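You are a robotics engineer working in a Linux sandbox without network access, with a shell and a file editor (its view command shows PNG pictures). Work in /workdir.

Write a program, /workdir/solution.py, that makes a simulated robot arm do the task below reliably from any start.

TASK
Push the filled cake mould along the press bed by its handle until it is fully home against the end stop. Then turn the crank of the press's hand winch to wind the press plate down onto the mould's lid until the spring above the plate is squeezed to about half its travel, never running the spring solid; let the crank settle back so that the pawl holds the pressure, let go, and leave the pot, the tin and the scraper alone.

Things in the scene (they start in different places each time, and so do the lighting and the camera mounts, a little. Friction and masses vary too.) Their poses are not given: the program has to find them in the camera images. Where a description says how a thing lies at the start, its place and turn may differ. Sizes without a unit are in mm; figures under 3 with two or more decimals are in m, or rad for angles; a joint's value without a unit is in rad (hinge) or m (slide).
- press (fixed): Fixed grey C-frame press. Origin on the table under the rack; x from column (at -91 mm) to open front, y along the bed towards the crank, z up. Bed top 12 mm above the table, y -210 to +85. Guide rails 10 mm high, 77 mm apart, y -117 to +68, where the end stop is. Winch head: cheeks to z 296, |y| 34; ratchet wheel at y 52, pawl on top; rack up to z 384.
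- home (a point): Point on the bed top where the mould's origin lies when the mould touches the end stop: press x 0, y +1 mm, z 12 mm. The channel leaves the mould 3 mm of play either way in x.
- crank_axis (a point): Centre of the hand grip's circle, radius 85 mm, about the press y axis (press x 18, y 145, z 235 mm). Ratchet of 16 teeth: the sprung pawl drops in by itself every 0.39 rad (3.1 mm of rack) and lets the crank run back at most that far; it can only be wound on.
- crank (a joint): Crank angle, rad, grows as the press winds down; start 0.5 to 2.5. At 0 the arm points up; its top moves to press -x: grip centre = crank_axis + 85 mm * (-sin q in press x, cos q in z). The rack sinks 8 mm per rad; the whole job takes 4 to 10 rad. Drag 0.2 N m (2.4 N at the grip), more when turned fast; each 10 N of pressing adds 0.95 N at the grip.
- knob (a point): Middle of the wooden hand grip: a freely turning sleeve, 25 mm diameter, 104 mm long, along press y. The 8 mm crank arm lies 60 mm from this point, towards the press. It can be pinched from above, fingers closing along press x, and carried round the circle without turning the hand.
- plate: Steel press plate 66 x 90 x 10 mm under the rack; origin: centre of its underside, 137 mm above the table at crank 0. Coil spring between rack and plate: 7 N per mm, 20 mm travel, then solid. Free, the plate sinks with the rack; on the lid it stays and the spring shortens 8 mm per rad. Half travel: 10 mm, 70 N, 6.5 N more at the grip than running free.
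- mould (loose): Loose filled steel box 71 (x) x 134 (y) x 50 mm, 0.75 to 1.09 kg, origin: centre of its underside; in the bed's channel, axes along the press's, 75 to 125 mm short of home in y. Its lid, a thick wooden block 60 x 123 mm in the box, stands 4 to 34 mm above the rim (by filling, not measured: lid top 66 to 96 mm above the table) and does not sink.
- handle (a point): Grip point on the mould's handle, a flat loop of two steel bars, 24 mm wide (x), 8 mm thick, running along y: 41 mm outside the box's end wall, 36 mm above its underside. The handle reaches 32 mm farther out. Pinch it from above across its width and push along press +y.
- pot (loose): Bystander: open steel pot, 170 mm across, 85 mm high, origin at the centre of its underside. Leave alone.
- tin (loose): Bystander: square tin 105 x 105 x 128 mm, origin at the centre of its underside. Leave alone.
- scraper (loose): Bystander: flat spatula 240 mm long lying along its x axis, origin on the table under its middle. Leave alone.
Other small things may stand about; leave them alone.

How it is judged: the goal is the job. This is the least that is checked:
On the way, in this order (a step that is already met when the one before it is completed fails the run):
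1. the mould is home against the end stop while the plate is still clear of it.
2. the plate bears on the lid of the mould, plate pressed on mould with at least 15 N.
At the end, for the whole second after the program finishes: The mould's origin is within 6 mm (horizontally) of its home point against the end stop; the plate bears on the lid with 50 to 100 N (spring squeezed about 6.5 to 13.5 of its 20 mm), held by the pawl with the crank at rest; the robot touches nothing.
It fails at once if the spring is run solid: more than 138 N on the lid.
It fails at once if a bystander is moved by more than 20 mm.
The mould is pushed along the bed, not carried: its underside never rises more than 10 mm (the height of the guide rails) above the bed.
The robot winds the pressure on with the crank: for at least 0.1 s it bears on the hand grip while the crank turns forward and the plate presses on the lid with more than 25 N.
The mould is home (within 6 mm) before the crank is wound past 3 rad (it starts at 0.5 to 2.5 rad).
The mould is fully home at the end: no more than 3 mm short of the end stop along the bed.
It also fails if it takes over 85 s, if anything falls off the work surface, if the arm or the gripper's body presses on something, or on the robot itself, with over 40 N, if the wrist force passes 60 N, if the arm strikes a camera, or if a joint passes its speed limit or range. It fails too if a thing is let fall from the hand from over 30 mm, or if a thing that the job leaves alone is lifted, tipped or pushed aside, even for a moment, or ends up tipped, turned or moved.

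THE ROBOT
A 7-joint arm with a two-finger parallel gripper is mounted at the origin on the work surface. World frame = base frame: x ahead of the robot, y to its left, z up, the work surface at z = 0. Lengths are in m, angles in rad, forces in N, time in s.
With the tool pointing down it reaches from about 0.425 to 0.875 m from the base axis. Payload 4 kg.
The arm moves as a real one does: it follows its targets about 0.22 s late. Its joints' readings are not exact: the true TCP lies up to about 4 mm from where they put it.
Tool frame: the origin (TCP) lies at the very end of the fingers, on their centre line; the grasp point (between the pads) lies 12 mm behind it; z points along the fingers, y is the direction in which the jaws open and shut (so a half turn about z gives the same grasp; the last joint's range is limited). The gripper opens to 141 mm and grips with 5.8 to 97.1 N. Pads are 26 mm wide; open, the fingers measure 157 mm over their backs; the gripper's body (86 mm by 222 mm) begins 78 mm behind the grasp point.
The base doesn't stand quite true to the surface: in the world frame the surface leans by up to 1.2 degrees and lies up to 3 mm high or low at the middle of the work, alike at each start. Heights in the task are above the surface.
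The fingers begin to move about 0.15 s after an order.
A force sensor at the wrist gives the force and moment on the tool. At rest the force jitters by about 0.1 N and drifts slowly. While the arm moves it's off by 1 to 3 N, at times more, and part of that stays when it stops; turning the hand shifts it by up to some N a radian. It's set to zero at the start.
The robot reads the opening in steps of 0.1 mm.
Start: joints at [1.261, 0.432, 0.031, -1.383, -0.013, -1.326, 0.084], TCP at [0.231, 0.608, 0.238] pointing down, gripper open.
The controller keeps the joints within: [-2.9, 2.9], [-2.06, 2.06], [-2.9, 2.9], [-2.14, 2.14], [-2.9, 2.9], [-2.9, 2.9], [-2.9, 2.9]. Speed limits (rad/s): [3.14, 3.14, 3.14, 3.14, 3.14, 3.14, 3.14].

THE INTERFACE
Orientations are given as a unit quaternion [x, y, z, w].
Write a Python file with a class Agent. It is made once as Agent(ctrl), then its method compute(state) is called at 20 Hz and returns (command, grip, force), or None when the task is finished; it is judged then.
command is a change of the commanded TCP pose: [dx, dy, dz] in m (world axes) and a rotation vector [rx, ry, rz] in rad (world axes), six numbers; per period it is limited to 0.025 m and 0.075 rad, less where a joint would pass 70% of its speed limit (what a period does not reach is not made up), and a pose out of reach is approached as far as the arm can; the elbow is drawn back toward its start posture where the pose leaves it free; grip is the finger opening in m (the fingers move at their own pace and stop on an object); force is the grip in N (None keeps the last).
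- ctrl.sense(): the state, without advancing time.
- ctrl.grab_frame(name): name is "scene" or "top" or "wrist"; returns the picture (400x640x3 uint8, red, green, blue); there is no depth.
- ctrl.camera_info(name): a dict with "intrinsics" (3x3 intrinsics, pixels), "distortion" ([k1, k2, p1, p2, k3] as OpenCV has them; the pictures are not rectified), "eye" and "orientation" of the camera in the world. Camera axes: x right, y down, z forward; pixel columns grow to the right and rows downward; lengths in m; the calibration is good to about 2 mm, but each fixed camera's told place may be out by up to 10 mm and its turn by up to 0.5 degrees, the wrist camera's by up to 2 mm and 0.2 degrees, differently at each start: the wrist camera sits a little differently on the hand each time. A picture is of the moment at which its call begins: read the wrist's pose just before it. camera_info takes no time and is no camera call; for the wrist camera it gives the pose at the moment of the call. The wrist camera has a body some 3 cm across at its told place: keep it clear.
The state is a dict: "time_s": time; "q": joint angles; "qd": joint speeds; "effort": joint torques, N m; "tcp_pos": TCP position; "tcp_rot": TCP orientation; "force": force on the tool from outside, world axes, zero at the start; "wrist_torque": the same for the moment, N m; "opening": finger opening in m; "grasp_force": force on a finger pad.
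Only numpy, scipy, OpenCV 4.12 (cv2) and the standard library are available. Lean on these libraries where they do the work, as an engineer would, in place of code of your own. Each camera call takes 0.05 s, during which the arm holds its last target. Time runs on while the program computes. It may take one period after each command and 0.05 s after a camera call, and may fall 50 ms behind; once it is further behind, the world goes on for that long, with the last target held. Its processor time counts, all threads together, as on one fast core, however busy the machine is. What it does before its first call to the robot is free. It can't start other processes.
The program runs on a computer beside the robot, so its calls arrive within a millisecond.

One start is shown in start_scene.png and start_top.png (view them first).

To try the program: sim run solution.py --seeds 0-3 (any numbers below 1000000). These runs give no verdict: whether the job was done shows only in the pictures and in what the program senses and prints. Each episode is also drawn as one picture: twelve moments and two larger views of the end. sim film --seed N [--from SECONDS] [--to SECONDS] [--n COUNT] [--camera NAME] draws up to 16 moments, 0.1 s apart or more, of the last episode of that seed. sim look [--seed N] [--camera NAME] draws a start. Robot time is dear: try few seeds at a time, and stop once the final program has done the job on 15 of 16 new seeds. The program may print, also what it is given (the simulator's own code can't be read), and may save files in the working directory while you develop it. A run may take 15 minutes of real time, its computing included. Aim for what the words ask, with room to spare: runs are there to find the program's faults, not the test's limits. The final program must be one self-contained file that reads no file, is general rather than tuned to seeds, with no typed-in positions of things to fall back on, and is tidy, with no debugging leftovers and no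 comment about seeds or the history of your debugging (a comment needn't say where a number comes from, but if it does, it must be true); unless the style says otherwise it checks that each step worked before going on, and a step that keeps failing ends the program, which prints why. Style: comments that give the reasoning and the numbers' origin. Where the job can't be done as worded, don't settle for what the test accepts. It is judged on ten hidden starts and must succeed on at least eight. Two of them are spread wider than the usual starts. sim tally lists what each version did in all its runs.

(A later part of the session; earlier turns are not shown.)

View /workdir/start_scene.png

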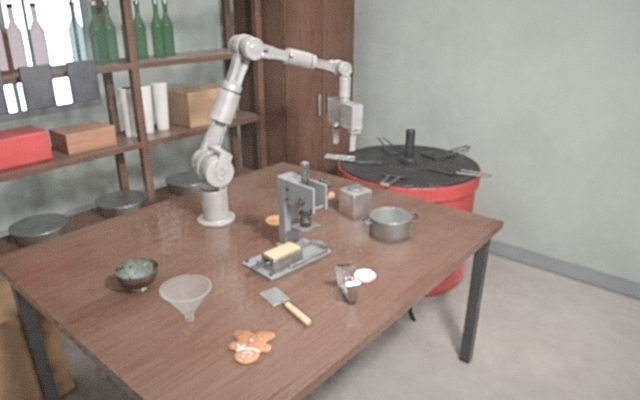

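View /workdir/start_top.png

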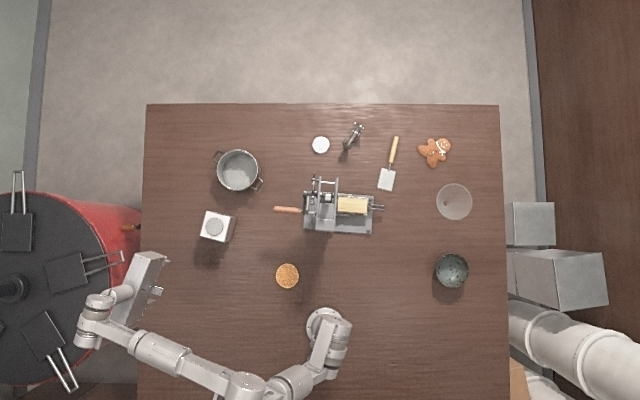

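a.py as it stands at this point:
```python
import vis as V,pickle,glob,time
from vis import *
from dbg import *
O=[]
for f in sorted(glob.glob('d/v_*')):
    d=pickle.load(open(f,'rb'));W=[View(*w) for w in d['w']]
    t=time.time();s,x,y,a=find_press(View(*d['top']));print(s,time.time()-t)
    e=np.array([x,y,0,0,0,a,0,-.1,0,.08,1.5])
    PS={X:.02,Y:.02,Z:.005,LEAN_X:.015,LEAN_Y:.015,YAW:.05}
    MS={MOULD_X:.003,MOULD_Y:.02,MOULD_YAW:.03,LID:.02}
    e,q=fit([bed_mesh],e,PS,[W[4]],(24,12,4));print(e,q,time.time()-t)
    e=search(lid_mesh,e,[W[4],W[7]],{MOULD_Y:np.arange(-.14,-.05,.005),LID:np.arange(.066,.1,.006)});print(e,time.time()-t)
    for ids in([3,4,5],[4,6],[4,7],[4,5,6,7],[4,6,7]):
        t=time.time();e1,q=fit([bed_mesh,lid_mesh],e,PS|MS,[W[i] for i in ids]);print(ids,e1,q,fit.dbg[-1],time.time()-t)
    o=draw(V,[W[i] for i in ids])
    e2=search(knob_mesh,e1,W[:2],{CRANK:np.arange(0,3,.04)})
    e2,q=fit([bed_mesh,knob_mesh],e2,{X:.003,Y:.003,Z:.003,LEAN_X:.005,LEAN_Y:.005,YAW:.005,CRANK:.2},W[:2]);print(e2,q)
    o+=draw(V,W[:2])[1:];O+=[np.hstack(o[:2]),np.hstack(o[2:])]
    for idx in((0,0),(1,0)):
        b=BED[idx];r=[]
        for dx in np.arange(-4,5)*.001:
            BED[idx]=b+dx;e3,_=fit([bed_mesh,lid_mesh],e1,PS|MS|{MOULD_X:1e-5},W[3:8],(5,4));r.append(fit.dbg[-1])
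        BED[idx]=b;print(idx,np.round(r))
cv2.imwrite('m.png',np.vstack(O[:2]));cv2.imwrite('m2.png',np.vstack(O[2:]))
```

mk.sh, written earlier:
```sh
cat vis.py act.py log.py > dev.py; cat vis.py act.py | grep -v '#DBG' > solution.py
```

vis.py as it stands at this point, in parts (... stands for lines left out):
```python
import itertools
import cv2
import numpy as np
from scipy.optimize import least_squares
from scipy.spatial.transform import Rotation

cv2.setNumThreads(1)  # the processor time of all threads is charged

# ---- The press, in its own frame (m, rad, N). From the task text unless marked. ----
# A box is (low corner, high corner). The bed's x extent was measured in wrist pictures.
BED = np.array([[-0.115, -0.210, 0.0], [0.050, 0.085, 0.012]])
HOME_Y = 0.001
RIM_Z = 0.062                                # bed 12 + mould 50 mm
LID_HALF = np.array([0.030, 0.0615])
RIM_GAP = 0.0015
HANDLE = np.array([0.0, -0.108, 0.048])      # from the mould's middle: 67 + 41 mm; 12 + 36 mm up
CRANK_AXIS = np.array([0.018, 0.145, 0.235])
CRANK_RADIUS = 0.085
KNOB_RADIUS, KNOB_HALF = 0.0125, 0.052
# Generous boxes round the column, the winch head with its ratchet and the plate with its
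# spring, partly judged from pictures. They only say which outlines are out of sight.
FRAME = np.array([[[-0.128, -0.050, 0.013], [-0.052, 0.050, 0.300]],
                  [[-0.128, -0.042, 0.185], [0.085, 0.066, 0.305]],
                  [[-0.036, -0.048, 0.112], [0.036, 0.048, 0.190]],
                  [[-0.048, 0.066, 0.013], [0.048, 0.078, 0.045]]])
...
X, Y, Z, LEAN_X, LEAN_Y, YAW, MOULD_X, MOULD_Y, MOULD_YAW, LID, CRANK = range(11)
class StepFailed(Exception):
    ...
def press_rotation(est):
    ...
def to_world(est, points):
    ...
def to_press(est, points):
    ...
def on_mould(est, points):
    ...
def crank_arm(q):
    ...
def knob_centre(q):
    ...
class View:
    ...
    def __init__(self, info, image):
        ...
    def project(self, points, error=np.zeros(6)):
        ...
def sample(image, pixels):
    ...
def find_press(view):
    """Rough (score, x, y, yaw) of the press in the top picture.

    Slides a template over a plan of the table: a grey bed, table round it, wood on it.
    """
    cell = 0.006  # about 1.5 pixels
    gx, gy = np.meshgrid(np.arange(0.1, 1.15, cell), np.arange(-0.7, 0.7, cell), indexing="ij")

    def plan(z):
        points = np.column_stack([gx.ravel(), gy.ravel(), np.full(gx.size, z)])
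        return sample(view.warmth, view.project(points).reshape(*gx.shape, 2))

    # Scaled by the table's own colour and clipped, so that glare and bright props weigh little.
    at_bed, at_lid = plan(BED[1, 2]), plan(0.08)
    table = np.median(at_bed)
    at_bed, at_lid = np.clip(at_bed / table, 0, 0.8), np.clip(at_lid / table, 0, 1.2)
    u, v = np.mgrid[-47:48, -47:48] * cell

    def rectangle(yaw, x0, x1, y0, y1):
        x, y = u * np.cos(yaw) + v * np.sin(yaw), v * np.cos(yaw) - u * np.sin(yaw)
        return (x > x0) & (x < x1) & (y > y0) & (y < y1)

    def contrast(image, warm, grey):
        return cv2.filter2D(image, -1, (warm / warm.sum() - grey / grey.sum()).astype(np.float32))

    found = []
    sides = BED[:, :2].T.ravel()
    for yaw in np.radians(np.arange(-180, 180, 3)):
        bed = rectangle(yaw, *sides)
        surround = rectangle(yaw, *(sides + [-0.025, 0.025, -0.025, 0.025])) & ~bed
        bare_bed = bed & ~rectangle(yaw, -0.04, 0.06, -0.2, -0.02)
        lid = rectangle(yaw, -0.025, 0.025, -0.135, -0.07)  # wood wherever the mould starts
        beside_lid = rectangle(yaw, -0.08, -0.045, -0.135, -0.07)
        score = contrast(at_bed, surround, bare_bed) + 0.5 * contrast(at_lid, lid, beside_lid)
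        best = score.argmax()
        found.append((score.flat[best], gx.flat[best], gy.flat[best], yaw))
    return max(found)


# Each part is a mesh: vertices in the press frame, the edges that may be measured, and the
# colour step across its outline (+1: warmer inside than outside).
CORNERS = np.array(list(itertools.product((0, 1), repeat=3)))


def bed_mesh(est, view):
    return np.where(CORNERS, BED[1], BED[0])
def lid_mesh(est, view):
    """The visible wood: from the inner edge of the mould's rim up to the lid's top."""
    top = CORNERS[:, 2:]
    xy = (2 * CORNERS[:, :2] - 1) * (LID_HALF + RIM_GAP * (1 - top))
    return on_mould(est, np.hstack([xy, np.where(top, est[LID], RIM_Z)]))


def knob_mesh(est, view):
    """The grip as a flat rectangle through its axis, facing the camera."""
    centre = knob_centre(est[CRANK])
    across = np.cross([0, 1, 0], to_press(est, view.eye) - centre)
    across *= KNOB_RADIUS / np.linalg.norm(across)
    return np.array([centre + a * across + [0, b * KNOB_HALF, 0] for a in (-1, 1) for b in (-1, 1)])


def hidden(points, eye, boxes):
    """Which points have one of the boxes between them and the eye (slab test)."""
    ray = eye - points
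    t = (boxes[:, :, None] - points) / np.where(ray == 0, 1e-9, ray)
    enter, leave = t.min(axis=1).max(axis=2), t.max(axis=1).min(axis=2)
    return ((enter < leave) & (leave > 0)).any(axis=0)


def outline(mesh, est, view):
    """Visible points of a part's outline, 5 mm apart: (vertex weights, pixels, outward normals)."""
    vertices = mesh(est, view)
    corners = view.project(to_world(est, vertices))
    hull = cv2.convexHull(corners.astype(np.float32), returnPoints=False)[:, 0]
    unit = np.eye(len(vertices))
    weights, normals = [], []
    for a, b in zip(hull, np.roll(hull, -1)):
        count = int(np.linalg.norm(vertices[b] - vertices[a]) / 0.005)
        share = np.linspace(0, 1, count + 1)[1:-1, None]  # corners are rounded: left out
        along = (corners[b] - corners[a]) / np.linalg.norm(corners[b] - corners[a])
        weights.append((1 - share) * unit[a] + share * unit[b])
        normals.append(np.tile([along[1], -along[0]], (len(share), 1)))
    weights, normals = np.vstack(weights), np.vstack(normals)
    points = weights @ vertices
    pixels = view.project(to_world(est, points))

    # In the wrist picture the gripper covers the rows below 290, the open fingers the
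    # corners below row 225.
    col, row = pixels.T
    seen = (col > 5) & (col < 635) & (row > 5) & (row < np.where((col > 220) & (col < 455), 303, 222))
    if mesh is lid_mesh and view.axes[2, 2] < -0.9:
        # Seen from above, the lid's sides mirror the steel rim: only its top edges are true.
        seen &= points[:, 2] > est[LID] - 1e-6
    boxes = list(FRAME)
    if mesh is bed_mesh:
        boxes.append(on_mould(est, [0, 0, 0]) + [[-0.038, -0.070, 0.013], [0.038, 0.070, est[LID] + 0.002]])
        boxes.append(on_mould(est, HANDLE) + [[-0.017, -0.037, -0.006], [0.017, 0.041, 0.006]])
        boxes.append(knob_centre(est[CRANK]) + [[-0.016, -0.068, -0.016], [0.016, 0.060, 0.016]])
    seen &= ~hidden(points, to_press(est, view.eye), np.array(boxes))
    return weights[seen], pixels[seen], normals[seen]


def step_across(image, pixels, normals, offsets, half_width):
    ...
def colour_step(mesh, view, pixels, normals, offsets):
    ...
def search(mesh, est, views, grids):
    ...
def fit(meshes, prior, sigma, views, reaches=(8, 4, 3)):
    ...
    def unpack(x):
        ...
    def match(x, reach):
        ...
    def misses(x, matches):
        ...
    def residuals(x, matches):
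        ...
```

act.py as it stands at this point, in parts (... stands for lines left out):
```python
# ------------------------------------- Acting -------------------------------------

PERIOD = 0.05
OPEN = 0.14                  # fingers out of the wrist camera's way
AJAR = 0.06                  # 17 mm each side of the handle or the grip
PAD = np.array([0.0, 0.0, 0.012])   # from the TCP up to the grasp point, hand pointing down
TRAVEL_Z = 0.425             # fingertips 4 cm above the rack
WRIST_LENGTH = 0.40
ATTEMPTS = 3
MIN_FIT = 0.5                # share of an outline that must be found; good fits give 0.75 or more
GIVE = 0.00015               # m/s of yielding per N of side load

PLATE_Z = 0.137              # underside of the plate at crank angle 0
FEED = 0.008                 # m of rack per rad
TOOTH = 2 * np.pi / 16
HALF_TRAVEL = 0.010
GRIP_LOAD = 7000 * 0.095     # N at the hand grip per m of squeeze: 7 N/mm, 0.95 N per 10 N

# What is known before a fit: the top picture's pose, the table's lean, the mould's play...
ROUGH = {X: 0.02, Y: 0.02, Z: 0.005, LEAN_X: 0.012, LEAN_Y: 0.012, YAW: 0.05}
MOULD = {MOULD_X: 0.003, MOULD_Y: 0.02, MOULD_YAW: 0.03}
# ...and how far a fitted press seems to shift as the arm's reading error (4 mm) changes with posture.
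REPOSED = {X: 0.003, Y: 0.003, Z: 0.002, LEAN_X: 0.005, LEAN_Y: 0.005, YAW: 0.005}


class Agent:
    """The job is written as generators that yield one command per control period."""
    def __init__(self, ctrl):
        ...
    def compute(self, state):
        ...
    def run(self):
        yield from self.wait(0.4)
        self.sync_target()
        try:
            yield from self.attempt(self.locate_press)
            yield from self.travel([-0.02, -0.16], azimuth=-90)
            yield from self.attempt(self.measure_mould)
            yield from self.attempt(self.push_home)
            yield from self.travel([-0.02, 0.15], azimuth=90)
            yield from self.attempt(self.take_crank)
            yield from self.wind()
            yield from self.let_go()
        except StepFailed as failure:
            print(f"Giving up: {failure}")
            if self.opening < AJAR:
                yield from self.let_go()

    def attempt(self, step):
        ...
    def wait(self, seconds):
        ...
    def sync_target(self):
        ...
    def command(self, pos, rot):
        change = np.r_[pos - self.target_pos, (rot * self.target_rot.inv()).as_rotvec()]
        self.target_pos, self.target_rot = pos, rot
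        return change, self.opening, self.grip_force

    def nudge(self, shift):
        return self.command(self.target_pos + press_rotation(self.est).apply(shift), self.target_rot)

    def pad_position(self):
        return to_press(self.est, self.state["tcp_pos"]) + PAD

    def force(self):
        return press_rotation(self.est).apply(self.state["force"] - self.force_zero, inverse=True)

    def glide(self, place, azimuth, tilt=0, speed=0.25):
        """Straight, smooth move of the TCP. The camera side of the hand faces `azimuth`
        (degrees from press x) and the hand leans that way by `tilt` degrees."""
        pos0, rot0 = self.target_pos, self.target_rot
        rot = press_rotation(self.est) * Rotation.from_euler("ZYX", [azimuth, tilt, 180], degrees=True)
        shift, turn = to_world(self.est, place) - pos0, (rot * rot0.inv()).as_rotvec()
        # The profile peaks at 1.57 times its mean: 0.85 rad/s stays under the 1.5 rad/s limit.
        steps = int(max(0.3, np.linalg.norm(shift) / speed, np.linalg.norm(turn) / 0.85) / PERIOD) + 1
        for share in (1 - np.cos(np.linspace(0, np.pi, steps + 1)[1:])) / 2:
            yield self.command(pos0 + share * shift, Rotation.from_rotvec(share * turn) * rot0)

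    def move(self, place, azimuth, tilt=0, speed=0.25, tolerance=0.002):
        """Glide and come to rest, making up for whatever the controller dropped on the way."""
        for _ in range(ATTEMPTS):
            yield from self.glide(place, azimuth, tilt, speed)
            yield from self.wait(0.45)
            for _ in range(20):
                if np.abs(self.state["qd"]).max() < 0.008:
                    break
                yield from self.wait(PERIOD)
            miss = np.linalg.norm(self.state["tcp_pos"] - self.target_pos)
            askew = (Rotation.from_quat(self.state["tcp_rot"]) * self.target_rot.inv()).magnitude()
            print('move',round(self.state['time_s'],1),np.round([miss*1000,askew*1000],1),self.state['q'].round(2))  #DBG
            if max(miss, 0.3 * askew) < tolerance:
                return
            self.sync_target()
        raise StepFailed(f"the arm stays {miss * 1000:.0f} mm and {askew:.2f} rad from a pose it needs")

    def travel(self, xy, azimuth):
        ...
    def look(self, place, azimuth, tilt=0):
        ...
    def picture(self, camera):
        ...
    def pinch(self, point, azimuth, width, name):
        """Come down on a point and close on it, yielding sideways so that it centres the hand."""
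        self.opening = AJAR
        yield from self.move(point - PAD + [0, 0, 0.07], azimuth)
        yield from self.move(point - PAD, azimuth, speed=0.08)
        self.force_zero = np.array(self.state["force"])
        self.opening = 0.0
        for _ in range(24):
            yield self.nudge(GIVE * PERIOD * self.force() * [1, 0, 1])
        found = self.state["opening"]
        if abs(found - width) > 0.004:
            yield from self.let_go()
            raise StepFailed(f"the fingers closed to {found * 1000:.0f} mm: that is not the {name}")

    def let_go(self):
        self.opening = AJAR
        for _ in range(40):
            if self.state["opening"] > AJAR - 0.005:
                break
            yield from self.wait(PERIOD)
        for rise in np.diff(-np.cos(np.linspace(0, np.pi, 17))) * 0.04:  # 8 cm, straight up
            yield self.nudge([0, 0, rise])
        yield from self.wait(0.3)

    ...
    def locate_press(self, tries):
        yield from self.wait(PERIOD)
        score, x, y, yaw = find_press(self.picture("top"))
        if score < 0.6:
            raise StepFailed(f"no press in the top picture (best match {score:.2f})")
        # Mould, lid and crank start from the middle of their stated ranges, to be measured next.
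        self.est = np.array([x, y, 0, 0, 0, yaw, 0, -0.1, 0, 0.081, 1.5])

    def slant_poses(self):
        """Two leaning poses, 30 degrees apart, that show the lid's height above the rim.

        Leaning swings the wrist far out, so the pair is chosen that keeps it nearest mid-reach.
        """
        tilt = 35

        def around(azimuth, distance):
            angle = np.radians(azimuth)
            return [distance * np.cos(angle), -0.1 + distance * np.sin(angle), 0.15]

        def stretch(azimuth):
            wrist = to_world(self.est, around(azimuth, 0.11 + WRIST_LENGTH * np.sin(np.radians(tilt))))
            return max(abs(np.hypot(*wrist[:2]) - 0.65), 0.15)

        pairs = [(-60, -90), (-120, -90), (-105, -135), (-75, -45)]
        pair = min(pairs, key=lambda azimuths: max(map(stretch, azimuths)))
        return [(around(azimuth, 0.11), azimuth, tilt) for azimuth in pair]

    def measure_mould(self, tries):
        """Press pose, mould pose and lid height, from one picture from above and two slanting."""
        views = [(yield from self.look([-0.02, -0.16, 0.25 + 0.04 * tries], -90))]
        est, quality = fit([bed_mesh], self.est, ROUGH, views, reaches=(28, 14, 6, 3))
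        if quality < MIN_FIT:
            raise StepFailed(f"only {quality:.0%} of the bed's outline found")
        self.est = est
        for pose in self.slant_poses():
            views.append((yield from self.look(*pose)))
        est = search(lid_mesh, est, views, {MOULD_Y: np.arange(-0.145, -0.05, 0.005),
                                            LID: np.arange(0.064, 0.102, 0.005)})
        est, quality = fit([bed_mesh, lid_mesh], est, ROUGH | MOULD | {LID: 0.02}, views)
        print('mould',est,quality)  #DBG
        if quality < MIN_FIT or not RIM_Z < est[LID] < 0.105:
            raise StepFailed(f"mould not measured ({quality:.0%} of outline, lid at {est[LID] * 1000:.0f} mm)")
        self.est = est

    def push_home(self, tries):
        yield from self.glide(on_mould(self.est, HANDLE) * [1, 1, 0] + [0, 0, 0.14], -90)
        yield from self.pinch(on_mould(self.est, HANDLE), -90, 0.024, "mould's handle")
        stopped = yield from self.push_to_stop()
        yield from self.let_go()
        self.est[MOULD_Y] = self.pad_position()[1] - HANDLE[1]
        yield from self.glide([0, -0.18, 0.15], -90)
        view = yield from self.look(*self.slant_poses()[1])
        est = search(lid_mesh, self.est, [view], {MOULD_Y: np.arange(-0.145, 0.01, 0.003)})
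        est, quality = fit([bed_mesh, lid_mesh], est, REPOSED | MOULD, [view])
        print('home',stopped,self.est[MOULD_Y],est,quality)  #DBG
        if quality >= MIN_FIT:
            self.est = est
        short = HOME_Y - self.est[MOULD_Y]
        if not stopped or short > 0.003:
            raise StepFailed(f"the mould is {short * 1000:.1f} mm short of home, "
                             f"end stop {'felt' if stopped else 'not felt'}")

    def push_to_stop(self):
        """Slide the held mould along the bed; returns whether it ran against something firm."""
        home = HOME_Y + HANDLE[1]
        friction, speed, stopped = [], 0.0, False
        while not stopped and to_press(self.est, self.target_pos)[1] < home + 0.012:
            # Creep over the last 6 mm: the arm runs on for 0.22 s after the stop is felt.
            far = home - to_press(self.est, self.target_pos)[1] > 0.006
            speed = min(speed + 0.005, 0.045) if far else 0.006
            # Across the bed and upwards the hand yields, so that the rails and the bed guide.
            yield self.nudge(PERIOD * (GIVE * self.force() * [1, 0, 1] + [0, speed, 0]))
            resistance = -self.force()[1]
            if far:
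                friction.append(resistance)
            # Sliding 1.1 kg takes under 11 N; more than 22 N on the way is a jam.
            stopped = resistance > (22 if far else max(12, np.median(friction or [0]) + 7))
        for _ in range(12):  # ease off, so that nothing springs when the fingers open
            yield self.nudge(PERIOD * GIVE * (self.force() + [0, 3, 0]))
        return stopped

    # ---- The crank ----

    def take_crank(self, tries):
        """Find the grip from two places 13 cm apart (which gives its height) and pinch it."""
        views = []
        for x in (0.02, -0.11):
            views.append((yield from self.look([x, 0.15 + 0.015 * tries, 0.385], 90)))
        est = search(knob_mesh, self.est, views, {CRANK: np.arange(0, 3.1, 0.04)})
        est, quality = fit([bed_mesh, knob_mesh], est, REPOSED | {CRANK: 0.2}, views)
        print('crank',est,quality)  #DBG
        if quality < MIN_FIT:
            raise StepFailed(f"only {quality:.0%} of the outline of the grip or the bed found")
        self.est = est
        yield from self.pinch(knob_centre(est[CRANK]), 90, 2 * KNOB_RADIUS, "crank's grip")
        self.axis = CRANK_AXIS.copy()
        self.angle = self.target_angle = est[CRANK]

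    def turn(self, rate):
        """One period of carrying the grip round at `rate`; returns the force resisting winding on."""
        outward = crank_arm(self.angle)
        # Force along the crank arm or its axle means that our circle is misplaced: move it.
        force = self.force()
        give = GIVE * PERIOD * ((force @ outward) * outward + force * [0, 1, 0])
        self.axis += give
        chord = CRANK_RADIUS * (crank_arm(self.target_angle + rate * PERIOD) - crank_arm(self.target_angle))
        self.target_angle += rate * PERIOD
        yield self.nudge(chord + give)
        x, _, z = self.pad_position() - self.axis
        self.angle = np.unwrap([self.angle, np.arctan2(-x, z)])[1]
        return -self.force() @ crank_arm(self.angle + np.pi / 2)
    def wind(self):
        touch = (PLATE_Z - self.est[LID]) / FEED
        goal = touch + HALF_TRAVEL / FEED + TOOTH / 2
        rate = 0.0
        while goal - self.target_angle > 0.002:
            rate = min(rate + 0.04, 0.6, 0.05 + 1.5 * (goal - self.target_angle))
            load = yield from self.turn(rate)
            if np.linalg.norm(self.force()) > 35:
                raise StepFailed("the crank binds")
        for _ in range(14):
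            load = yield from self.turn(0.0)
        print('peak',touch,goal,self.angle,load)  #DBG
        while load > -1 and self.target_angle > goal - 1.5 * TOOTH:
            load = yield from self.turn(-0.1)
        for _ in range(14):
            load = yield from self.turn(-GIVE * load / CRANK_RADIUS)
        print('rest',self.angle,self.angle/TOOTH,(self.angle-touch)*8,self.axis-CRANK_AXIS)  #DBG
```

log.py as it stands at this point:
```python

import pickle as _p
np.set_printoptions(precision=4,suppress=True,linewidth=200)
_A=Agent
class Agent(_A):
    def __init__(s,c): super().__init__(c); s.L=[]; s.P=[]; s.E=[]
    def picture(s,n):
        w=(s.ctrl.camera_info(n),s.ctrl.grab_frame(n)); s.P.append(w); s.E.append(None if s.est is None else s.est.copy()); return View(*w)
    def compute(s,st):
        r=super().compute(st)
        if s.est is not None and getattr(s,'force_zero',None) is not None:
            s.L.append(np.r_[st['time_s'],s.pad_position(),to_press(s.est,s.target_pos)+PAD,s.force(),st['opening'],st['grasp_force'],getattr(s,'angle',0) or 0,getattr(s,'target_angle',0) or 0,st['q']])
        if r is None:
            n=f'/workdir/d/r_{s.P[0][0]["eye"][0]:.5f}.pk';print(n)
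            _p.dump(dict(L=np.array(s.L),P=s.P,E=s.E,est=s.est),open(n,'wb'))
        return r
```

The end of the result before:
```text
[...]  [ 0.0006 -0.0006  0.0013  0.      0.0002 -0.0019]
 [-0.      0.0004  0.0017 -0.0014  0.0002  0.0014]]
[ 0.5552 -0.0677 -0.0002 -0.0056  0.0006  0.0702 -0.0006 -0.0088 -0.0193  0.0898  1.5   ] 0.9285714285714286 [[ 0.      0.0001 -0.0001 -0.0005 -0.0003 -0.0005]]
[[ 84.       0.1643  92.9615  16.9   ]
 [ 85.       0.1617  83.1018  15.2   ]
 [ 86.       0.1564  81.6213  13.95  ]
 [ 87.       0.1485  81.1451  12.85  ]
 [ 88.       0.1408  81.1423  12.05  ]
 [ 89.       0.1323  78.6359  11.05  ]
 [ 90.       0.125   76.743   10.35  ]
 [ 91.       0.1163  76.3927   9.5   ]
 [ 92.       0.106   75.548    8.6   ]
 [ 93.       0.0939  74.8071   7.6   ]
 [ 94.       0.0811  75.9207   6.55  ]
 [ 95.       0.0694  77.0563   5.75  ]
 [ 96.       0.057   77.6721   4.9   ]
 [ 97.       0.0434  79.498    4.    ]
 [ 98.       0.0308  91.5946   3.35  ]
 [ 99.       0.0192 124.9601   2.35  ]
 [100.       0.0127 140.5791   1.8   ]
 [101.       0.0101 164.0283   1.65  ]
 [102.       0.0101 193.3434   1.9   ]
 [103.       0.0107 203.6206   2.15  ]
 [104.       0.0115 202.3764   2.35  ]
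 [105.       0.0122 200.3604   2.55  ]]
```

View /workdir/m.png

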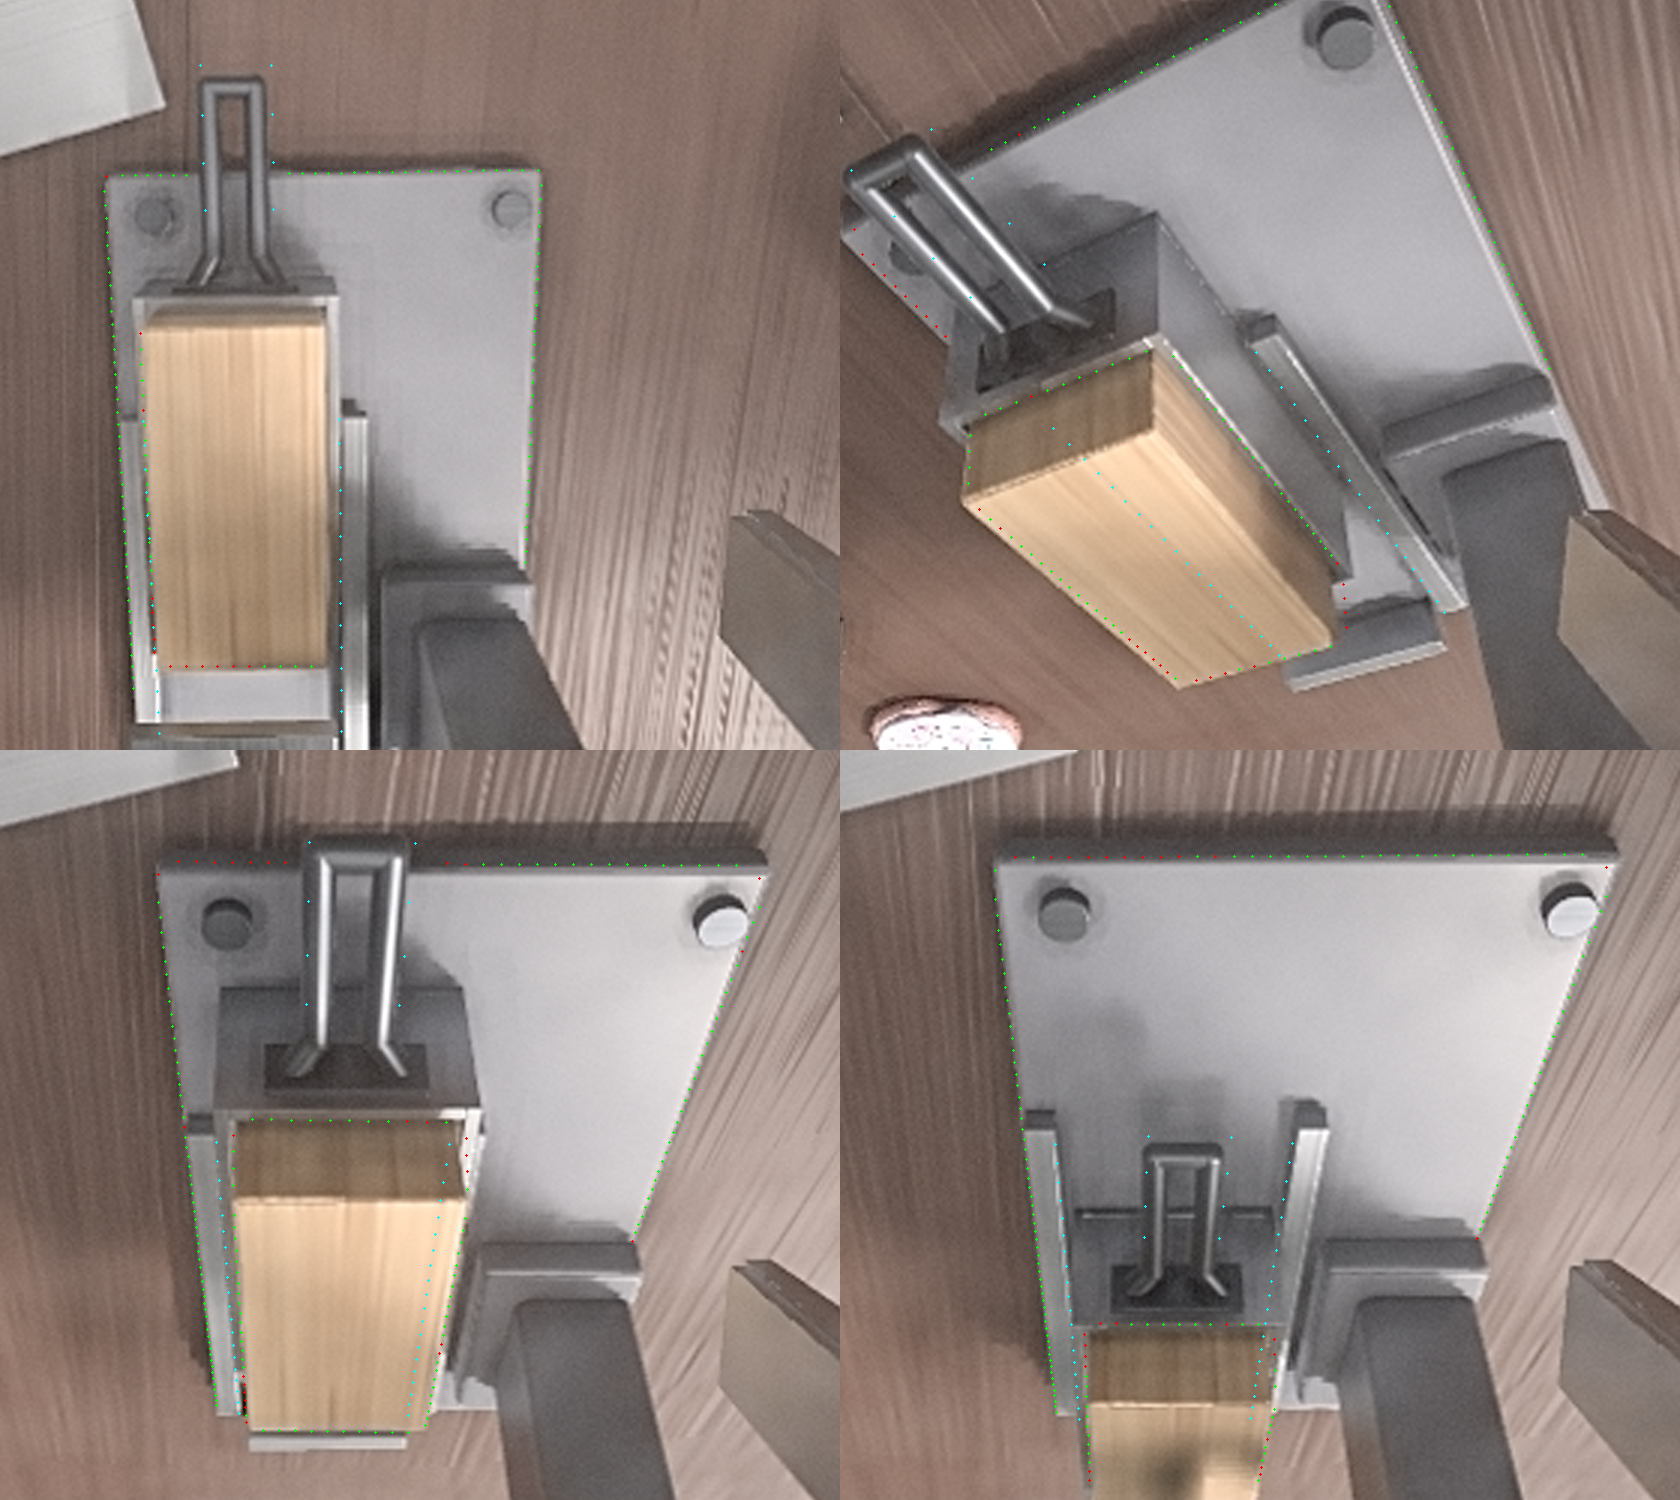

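```bash
cd /workdir; python3 - <<'E'
s=open('vis.py').read()
a=s.index("# Each part is a mesh");b=s.index("def knob_mesh")
s=s[:a]+'''# Each part is a rectangle, given by its corners (in order, in the press frame).
CORNERS = np.array([[-1, -1], [1, -1], [1, 1], [-1, 1]])


def bed_mesh(est, view):
    return np.column_stack([np.where(CORNERS > 0, BED_XY[1], BED_XY[0]), np.full(4, BED_Z)])


def lid_mesh(est, view):
    return on_mould(est, np.column_stack([CORNERS * LID_HALF, np.full(4, est[LID])]))


'''+s[b:]
s=s.replace("for a in (-1, 1) for b in (-1, 1)])","for a, b in CORNERS])")
a=s.index("def outline");b=s.index("    # In the wrist picture the gripper")
s=s[:a]+'''def outline(mesh, est, view):
    """Usable points of a part's outline, 5 mm apart: (corner weights, pixels, outward normals)."""
    vertices = mesh(est, view)
    corners = view.project(to_world(est, vertices))
    unit = np.eye(4)
    weights, normals = [], []
    for a, b in ((0, 1), (1, 2), (2, 3), (3, 0)):
        count = int(np.linalg.norm(vertices[b] - vertices[a]) / 0.005)
        share = np.linspace(0, 1, count + 1)[1:-1, None]  # corners are rounded: left out
        along = (corners[b] - corners[a]) / np.linalg.norm(corners[b] - corners[a])
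        normal = np.array([along[1], -along[0]])
        normal *= np.sign(normal @ (corners[a] - corners.mean(axis=0)))
        weights.append((1 - share) * unit[a] + share * unit[b])
        normals.append(np.tile(normal, (len(share), 1)))
    weights, normals = np.vstack(weights), np.vstack(normals)
    points = weights @ vertices
    pixels = view.project(to_world(est, points))

'''+s[b:]
a=s.index("    if mesh is lid_mesh and");b=s.index("    boxes = list(FRAME)")
s=s[:a]+'''    if mesh is not knob_mesh:
        # Side faces mirror their surroundings and blur the edge by several mm, so a top edge
        # counts only where the face under it is turned away or under a pixel wide.
        foot = points * [1, 1, 0] + [0, 0, RIM_Z if mesh is lid_mesh else 0]
        seen &= ((view.project(to_world(est, foot)) - pixels) * normals).sum(axis=1) < 1.0
'''+s[b:]
s=s.replace("BED = np.array([[-0.115, -0.210, 0.0], [0.050, 0.085, 0.012]])","BED_XY = np.array([[-0.115, -0.210], [0.050, 0.085]])\nBED_Z = 0.012").replace("BED[1, 2]","BED_Z").replace("BED[:, :2]","BED_XY").replace("RIM_GAP = 0.0015\n","")
open('vis.py','w').write(s)

s=open('act.py').read()
s=s.replace("WRIST_LENGTH = 0.40\n","").replace("GIVE = 0.00015 ","GIVE = 0.0004  ")
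s=s.replace("        yield from self.wait(0.4)\n        self.sync_target()","        self.sync_target()")
s=s.replace('''            yield from self.travel([-0.02, -0.16], azimuth=-90)
            yield from self.attempt(self.measure_mould)
            yield from self.attempt(self.push_home)
            yield from self.travel([-0.02, 0.15], azimuth=90)
''','''            yield from self.travel([0.0, -0.07], azimuth=-90)
            yield from self.attempt(self.measure_mould)
            lid = yield from self.attempt(self.touch_lid)
            yield from self.attempt(self.push_home)
            bed = yield from self.attempt(self.touch_bed)
            print('lid',lid,bed,BED_Z+lid-bed,self.est[LID])  #DBG
            self.est[LID] = BED_Z + lid - bed
            yield from self.travel([0.02, 0.15], azimuth=90)
''')
s=s.replace('''            if max(miss, 0.3 * askew) < tolerance:
                return
            self.sync_target()
''','''            self.sync_target()
            if max(miss, 0.3 * askew) < tolerance:
                return
''')
s=s.replace(", tilt=0","").replace("azimuth, tilt, 180","azimuth, 0, 180").replace("azimuth, tilt,","azimuth,").replace("tolerance=0.002","tolerance=0.003")
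s=s.replace('''        for rise in np.diff(-np.cos(np.linspace(0, np.pi, 17))) * 0.04:  # 8 cm, straight up
            yield self.nudge([0, 0, rise])
        yield from self.wait(0.3)
''','''        yield from self.shift([0, 0, 0.045], 0.8)
        yield from self.wait(0.3)
''')
s=s.replace('''    def pad_position''','''    def shift(self, by, seconds):
        for share in np.diff(-np.cos(np.linspace(0, np.pi, round(seconds / PERIOD) + 1))) / 2:
            yield self.nudge(share * np.asarray(by))

    def relax(self):
        """Bring the target back to where the hand is, so that nothing springs on letting go."""
        yield from self.shift(self.pad_position() - PAD - to_press(self.est, self.target_pos), 0.3)
        yield from self.wait(0.3)

    def pad_position''')
a=s.index("    def slant_poses");b=s.index("    # ---- The crank")
s=s[:a]+'''    def measure_mould(self, tries):
        """Press and mould poses, from a picture high over the lid's end and a nearer one."""
        yield from self.glide([*to_press(self.est, self.target_pos)[:2], TRAVEL_Z], -90)
        views = [(yield from self.look([-0.015 * tries, -0.07, TRAVEL_Z], -90))]
        est, quality = fit([bed_mesh], self.est, ROUGH, views, reaches=(20, 10, 5, 3))
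        print('bed',self.est[:6],est[:6],quality)  #DBG
        if quality < MIN_FIT:
            raise StepFailed(f"only {quality:.0%} of the bed's outline found")
        self.est = est
        yield from self.glide([-0.03, -0.145, 0.38], -90)  # away from the winch head, then down
        views.append((yield from self.look([-0.06, -0.145, 0.22], -90)))
        est = search(lid_mesh, est, views, {MOULD_Y: np.arange(-0.15, 0.005, 0.005),
                                            LID: np.arange(0.066, 0.102, 0.01)})
        est, quality = fit([bed_mesh, lid_mesh], est, ROUGH | MOULD, views)
        print('mould',est,quality)  #DBG
        if quality < MIN_FIT:
            raise StepFailed(f"only {quality:.0%} of the outline of the lid or the bed found")
        self.est = est

    def touch(self, point, name):
        """Height of a surface expected at `point`, felt with the tips of the shut fingers."""
        self.opening = 0.0
        yield from self.move(point + [0, 0, 0.014], -90, speed=0.15)
        self.force_zero = np.array(self.state["force"])
        heights = []
        while to_press(self.est, self.target_pos)[2] > point[2] - 0.02:
            yield self.nudge([0, 0, -0.01 * PERIOD])
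            heights.append((self.pad_position() - PAD)[2])
            # The force reading alone can be 5 N out, so the hand must also have stalled.
            if self.force()[2] > 8 and len(heights) > 4 and heights[-4] - heights[-1] < 0.0005:
                yield from self.relax()
                yield from self.shift([0, 0, 0.02], 0.4)
                return heights[-1]
        yield from self.shift([0, 0, 0.04], 0.6)
        raise StepFailed(f"the fingers did not meet the {name}")

    def touch_lid(self, tries):
        return (yield from self.touch(on_mould(self.est, [0, -0.04, self.est[LID]]), "lid"))

    def touch_bed(self, tries):
        spot = np.array([0, -0.18, BED_Z])  # 4 cm behind the tip of the handle once the mould is home
        self.opening = 0.0
        yield from self.glide(spot + [0, 0, 0.07], -90, speed=0.12)
        return (yield from self.touch(spot, "bed"))

    def push_home(self, tries):
        if tries:
            yield from self.glide([0, -0.16, 0.15], -90)
            yield from self.measure_mould(tries)
        self.opening = AJAR
        handle = on_mould(self.est, HANDLE)
        yield from self.pinch(handle, -90, 0.024, "mould's handle")
        stopped = yield from self.push_to_stop()
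        short = HOME_Y + HANDLE[1] - self.pad_position()[1]
        print('home',stopped,short)  #DBG
        yield from self.relax()
        yield from self.let_go()
        # Nothing but the end stop can halt the mould this near home; 6 mm is the error of
        # the arm's readings and the pictures together.
        if not stopped or abs(short) > 0.006:
            raise StepFailed(f"the push ended {short * 1000:.0f} mm short of home, "
                             f"{'against something' if stopped else 'with no stop felt'}")
        self.est[[MOULD_X, MOULD_Y, MOULD_YAW]] = 0, HOME_Y, 0

    def push_to_stop(self):
        """Slide the held mould along the bed; returns whether it ran against something firm."""
        speed, track = 0.0, []
        while (to_go := HOME_Y + HANDLE[1] - to_press(self.est, self.target_pos)[1]) > -0.025:
            # Slow over the last 6 mm. Across the bed and upwards the hand yields, so that
            # the rails and the bed do the guiding.
            speed = min(speed + 0.005, 0.045) if to_go > 0.006 else 0.012
            yield self.nudge(PERIOD * (GIVE * self.force() * [1, 0, 1] + [0, speed, 0]))
            track.append(self.pad_position()[1])
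            # Sliding takes less than the mould's weight (11 N at most).
            if -self.force()[1] > 14 and len(track) > 5 and track[-1] - track[-5] < 0.0005:
                return True
        return False

'''+s[b:]
s=s.replace("MOULD_YAW: 0.03}","MOULD_YAW: 0.03, LID: 0.02}").replace("[0, 0, 0.07], azimuth)","[0, 0, 0.075], azimuth, tolerance=0.005)")
s=s.replace("while load > -1 and","while load > -5 and").replace('''        for _ in range(14):
            load = yield from self.turn(-GIVE * load / CRANK_RADIUS)
''','''        yield from self.relax()
''').replace("self.turn(-0.1)","self.turn(-0.15)")
open('act.py','w').write(s)
E
sh mk.sh; time sim run dev.py --seeds 1
```

```text
seed 1: stopped at 46.44 s: the arm or the gripper's body pressed on something with over 40 N (gripper body/arm wrist3 on crank_c34) (46.44 s, 0.83 s of it while the program computed)
  peaks (forces smoothed over 0.04 s; joint_speed as a share of its limit): {'wrist_N': 39.72, 'joint_speed': 0.34}
  printed:
    move 6.8 [3.4 6.5] [ 0.01  0.28 -0.22 -1.19  0.05 -1.68  1.32]
    bed [ 0.544  -0.064   0.      0.      0.      0.0524] [ 0.5559 -0.0755  0.0013 -0.0046 -0.0021  0.0673] 1.0
    move 9.4 [0.1 0.1] [-0.22  0.29 -0.14 -1.64  0.04 -1.21  1.14]
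    mould [ 0.556  -0.0758  0.0012 -0.0041 -0.004   0.0681 -0.0003 -0.1027 -0.0018  0.0855  1.5   ] 1.0
    move 12.0 [1.3 2.1] [-0.24  0.47 -0.06 -1.67  0.03 -1.    1.19]
    move 15.9 [1.5 2.5] [-0.37  0.5  -0.02 -1.58  0.01 -1.05  1.1 ]
    move 17.4 [1.1 1.5] [-0.38  0.58 -0.02 -1.64  0.01 -0.91  1.11]
    home True -0.002274718043413365
    move 26.2 [1.1 2.2] [-0.33  0.58 -0.03 -1.69  0.02 -0.87  1.15]
    lid 0.08892650534207948 0.01241024006422264 0.08851626527785683 0.08552918519407343
    move 36.0 [1.4 2.3] [ 0.08  0.21  0.18 -1.35 -0.04 -1.58 -1.38]
    move 38.0 [0.8 0.9] [ 0.23 -0.02  0.04 -1.61 -0.   -1.55 -1.37]
    crank [ 0.5536 -0.08    0.0012 -0.0036 -0.0033  0.0694  0.      0.001   0.      0.0885  1.5832] 0.8
    move 40.0 [0.7 1.4] [ 0.25  0.09 -0.02 -1.7  -0.   -1.35 -1.41]
    move 42.4 [0.2 0.4] [ 0.28  0.14 -0.06 -1.82  0.   -1.18 -1.42]
    Giving up: the crank binds
seed 1 drawn, picture: /workdir/pics/film_5_1.png
1 run

real	1m36.679s
user	0m0.062s
sys	0m0.010s
```

```bash
cd /workdir; sim film --seed 1 --from 42.4 --to 46.4 --n 12 --camera wrist;  sim film --seed 1 --from 43.4 --to 46.4 --n 6
```

View /workdir/pics/film_5_1.png

```text
picture: /workdir/pics/part_1_1.png
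picture: /workdir/pics/part_2_1.png
```

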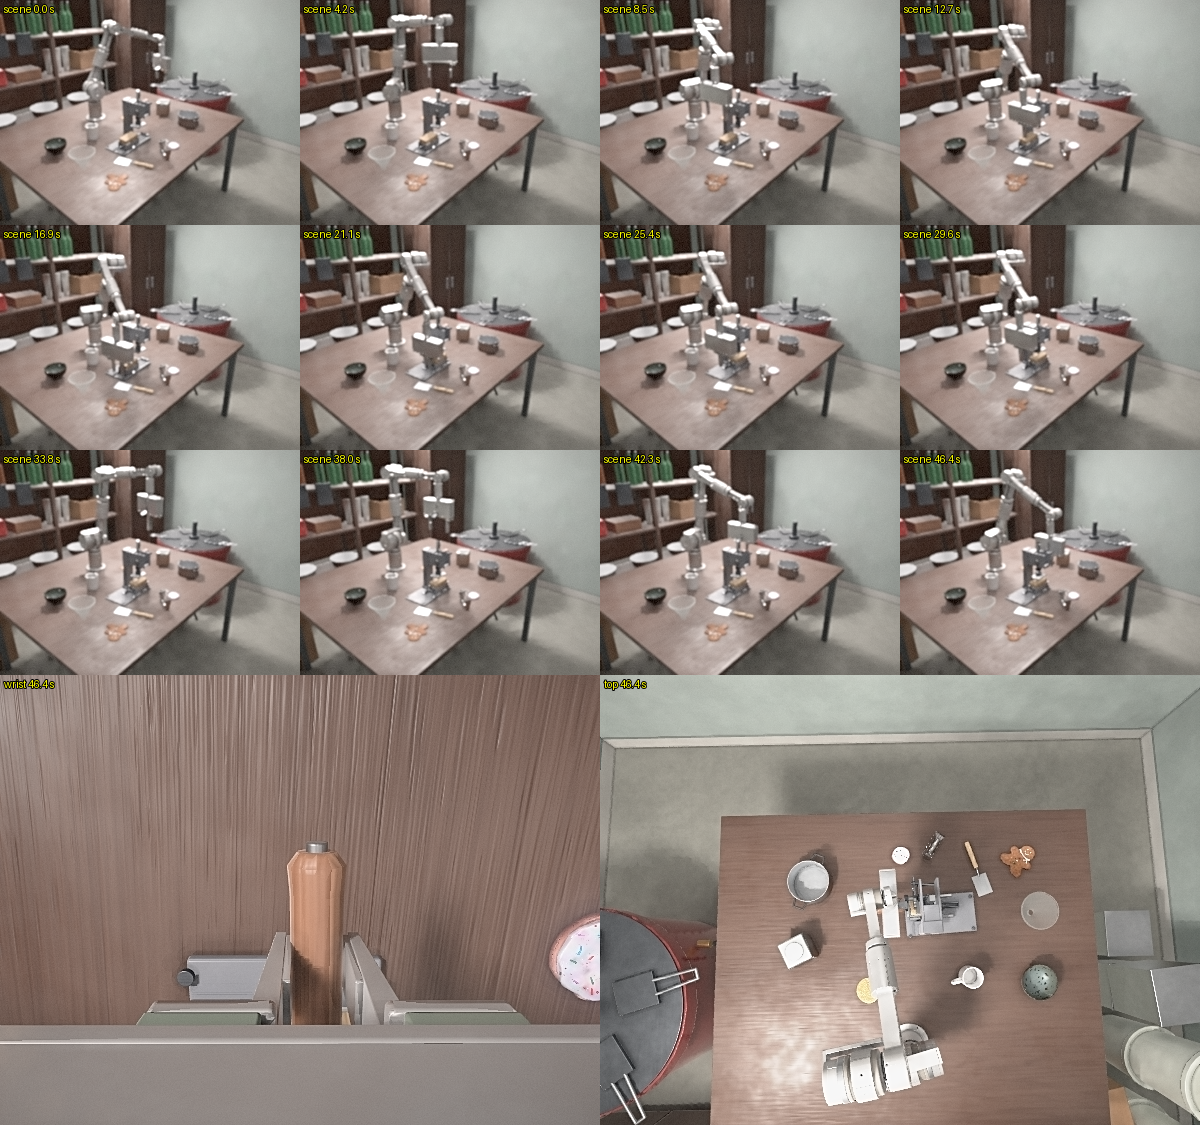

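```bash
cd /workdir; python3 - <<'E'
s=open('act.py').read()
s=s.replace("ATTEMPTS = 3\n",'''# The gripper's body is off centre: found by contact to reach 57 mm on the side that faces
# the press. Both grips are therefore taken near their outer ends, which leaves 20 mm to the
# plate (y -45 mm) and to the crank's hub (about y 93 mm).
HANDLE_HOLD = HANDLE + [0, -0.015, 0]
KNOB_HOLD = np.array([0, 0.025, 0])
ATTEMPTS = 3
''')
s=s.replace("HANDLE[1]","HANDLE_HOLD[1]").replace("on_mould(self.est, HANDLE)","on_mould(self.est, HANDLE_HOLD)").replace("pinch(knob_centre(est[CRANK]),","pinch(knob_centre(est[CRANK]) + KNOB_HOLD,")
s=s.replace('''        return (yield from self.touch(on_mould(self.est, [0, -0.04, self.est[LID]]), "lid"))''','''        spot = on_mould(self.est, [0, -0.042, self.est[LID]])
        spot[1] = min(spot[1], HOME_Y + HANDLE_HOLD[1])  # keeps the gripper's body off the press
        return (yield from self.touch(spot, "lid"))''')
s=s.replace("> 35:","> 25:")
open('act.py','w').write(s)
s=open('log.py').read()
s=s.replace("if r is None:","if r is None or len(s.L)%200==199:").replace(";print(n)","\n            if r is None: print(n)")
open('log.py','w').write(s)
E
cat > pl.py <<'E'
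import pickle,numpy as np,cv2,sys
out=[]
for f in sys.argv[1:]:
    L=pickle.load(open(f,'rb'))['L'];t=L[:,0];q=L[:,12];F=L[:,7:10]
    rad=-F[:,0]*np.sin(q)+F[:,2]*np.cos(q);tan=F[:,0]*np.cos(q)+F[:,2]*np.sin(q)
    I=np.full((330,1600,3),255,'u1');tx=lambda t:(t-10)*23;ty=lambda v:165-v*8
    for v in range(-20,21,5): cv2.line(I,(0,ty(v)),(1600,ty(v)),(215,)*3);cv2.putText(I,str(v),(0,ty(v)),0,.4,0)
    for v in range(10,80,5): cv2.putText(I,str(v),(tx(v),325),0,.4,0)
    for y,c in((np.where(q>0,tan,F[:,0]),(0,0,255)),(F[:,1],(0,160,0)),(np.where(q>0,rad,F[:,2]),(255,0,0)),(q,(0,0,0)),(-L[:,10]*140,(200,0,200))):
        cv2.polylines(I,[np.c_[tx(t),ty(y)].astype('i4')],0,c,1,cv2.LINE_AA)
    cv2.putText(I,f,(40,15),0,.5,0);out.append(I)
cv2.imwrite('m.png',np.vstack(out))
E
sh mk.sh; time sim run dev.py --seeds 1-2; python3 pl.py d/r_*
```

View /workdir/m.png

```text
seed 1: ran (62.08 s, 0.82 s of it while the program computed)
  peaks (forces smoothed over 0.04 s; joint_speed as a share of its limit): {'wrist_N': 16.55, 'joint_speed': 0.34}
  printed:
    move 6.8 [3.4 6.5] [ 0.01  0.28 -0.22 -1.19  0.05 -1.68  1.32]
    bed [ 0.544  -0.064   0.      0.      0.      0.0524] [ 0.5559 -0.0755  0.0013 -0.0046 -0.0021  0.0673] 1.0
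    move 9.4 [0.1 0.1] [-0.22  0.29 -0.14 -1.64  0.04 -1.21  1.14]
    mould [ 0.556  -0.0758  0.0012 -0.0041 -0.004   0.0681 -0.0003 -0.1027 -0.0018  0.0855  1.5   ] 1.0
    move 12.0 [1.3 2.1] [-0.25  0.47 -0.06 -1.67  0.03 -1.    1.19]
    move 16.2 [1.4 2.2] [-0.4   0.52 -0.02 -1.56  0.01 -1.06  1.09]
    move 17.7 [0.7 0.5] [-0.4   0.6  -0.01 -1.62  0.01 -0.92  1.09]
    home True -0.0013510812001597955
    move 26.5 [1.3 1.9] [-0.33  0.58 -0.02 -1.69  0.01 -0.87  1.15]
    lid 0.08893381228652489 0.012412853054839062 0.08852095923168582 0.08552918519407343
    move 36.3 [1.4 2. ] [ 0.08  0.21  0.18 -1.35 -0.04 -1.58 -1.38]
    move 38.3 [0.8 0.9] [ 0.23 -0.02  0.04 -1.61 -0.   -1.55 -1.37]
    crank [ 0.5535 -0.0798  0.0012 -0.0038 -0.0032  0.0691  0.      0.001   0.      0.0885  1.5814] 0.8369565217391305
    move 40.3 [3.4 6.2] [ 0.28  0.09 -0.01 -1.7  -0.01 -1.35 -1.36]
    move 42.7 [2.9 5.7] [ 0.33  0.14 -0.05 -1.82  0.   -1.18 -1.36]
    peak 6.059880096039274 7.506229636888636 7.4499607821950375 8.880399845840858
    rest 7.1381210914763065 18.17707609755151 8.62592796349626 [-0.0014  0.0017 -0.0005]
    /workdir/d/r_0.41151.pk
seed 2: stopped at 23.15 s: the arm or the gripper's body pressed on something with over 40 N (arm wrist1 on ram_c0) (23.15 s, 0.74 s of it while the program computed)
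  peaks (forces smoothed over 0.04 s; joint_speed as a share of its limit): {'wrist_N': 16.57, 'joint_speed': 0.24}
  printed:
    move 7.5 [3.4 6.5] [-0.18  0.35 -0.2  -1.09  0.06 -1.71  1.79]
    bed [ 0.592 -0.172  0.     0.     0.    -0.576] [ 0.5841 -0.1676  0.0023 -0.0047  0.0015 -0.5809] 1.0
    move 10.1 [0.5 0.5] [-0.29  0.23 -0.15 -1.71  0.03 -1.2   1.7 ]
    mould [ 0.584  -0.1684  0.0014 -0.0103 -0.0036 -0.5825 -0.0001 -0.0889 -0.0129  0.0854  1.5   ] 0.7608695652173914
    move 12.7 [1.  2.4] [-0.35  0.43 -0.08 -1.73  0.03 -0.97  1.72]
    move 17.2 [1.5 2.3] [-0.5   0.41 -0.06 -1.73  0.02 -0.99  1.58]
    move 18.6 [0.4 0.8] [-0.51  0.5  -0.05 -1.8   0.02 -0.84  1.58]
seed 1 drawn, picture: /workdir/pics/film_7_1.png
seed 2 drawn, picture: /workdir/pics/film_7_2.png
2 run

real	2m6.899s
user	0m0.061s
sys	0m0.014s
```

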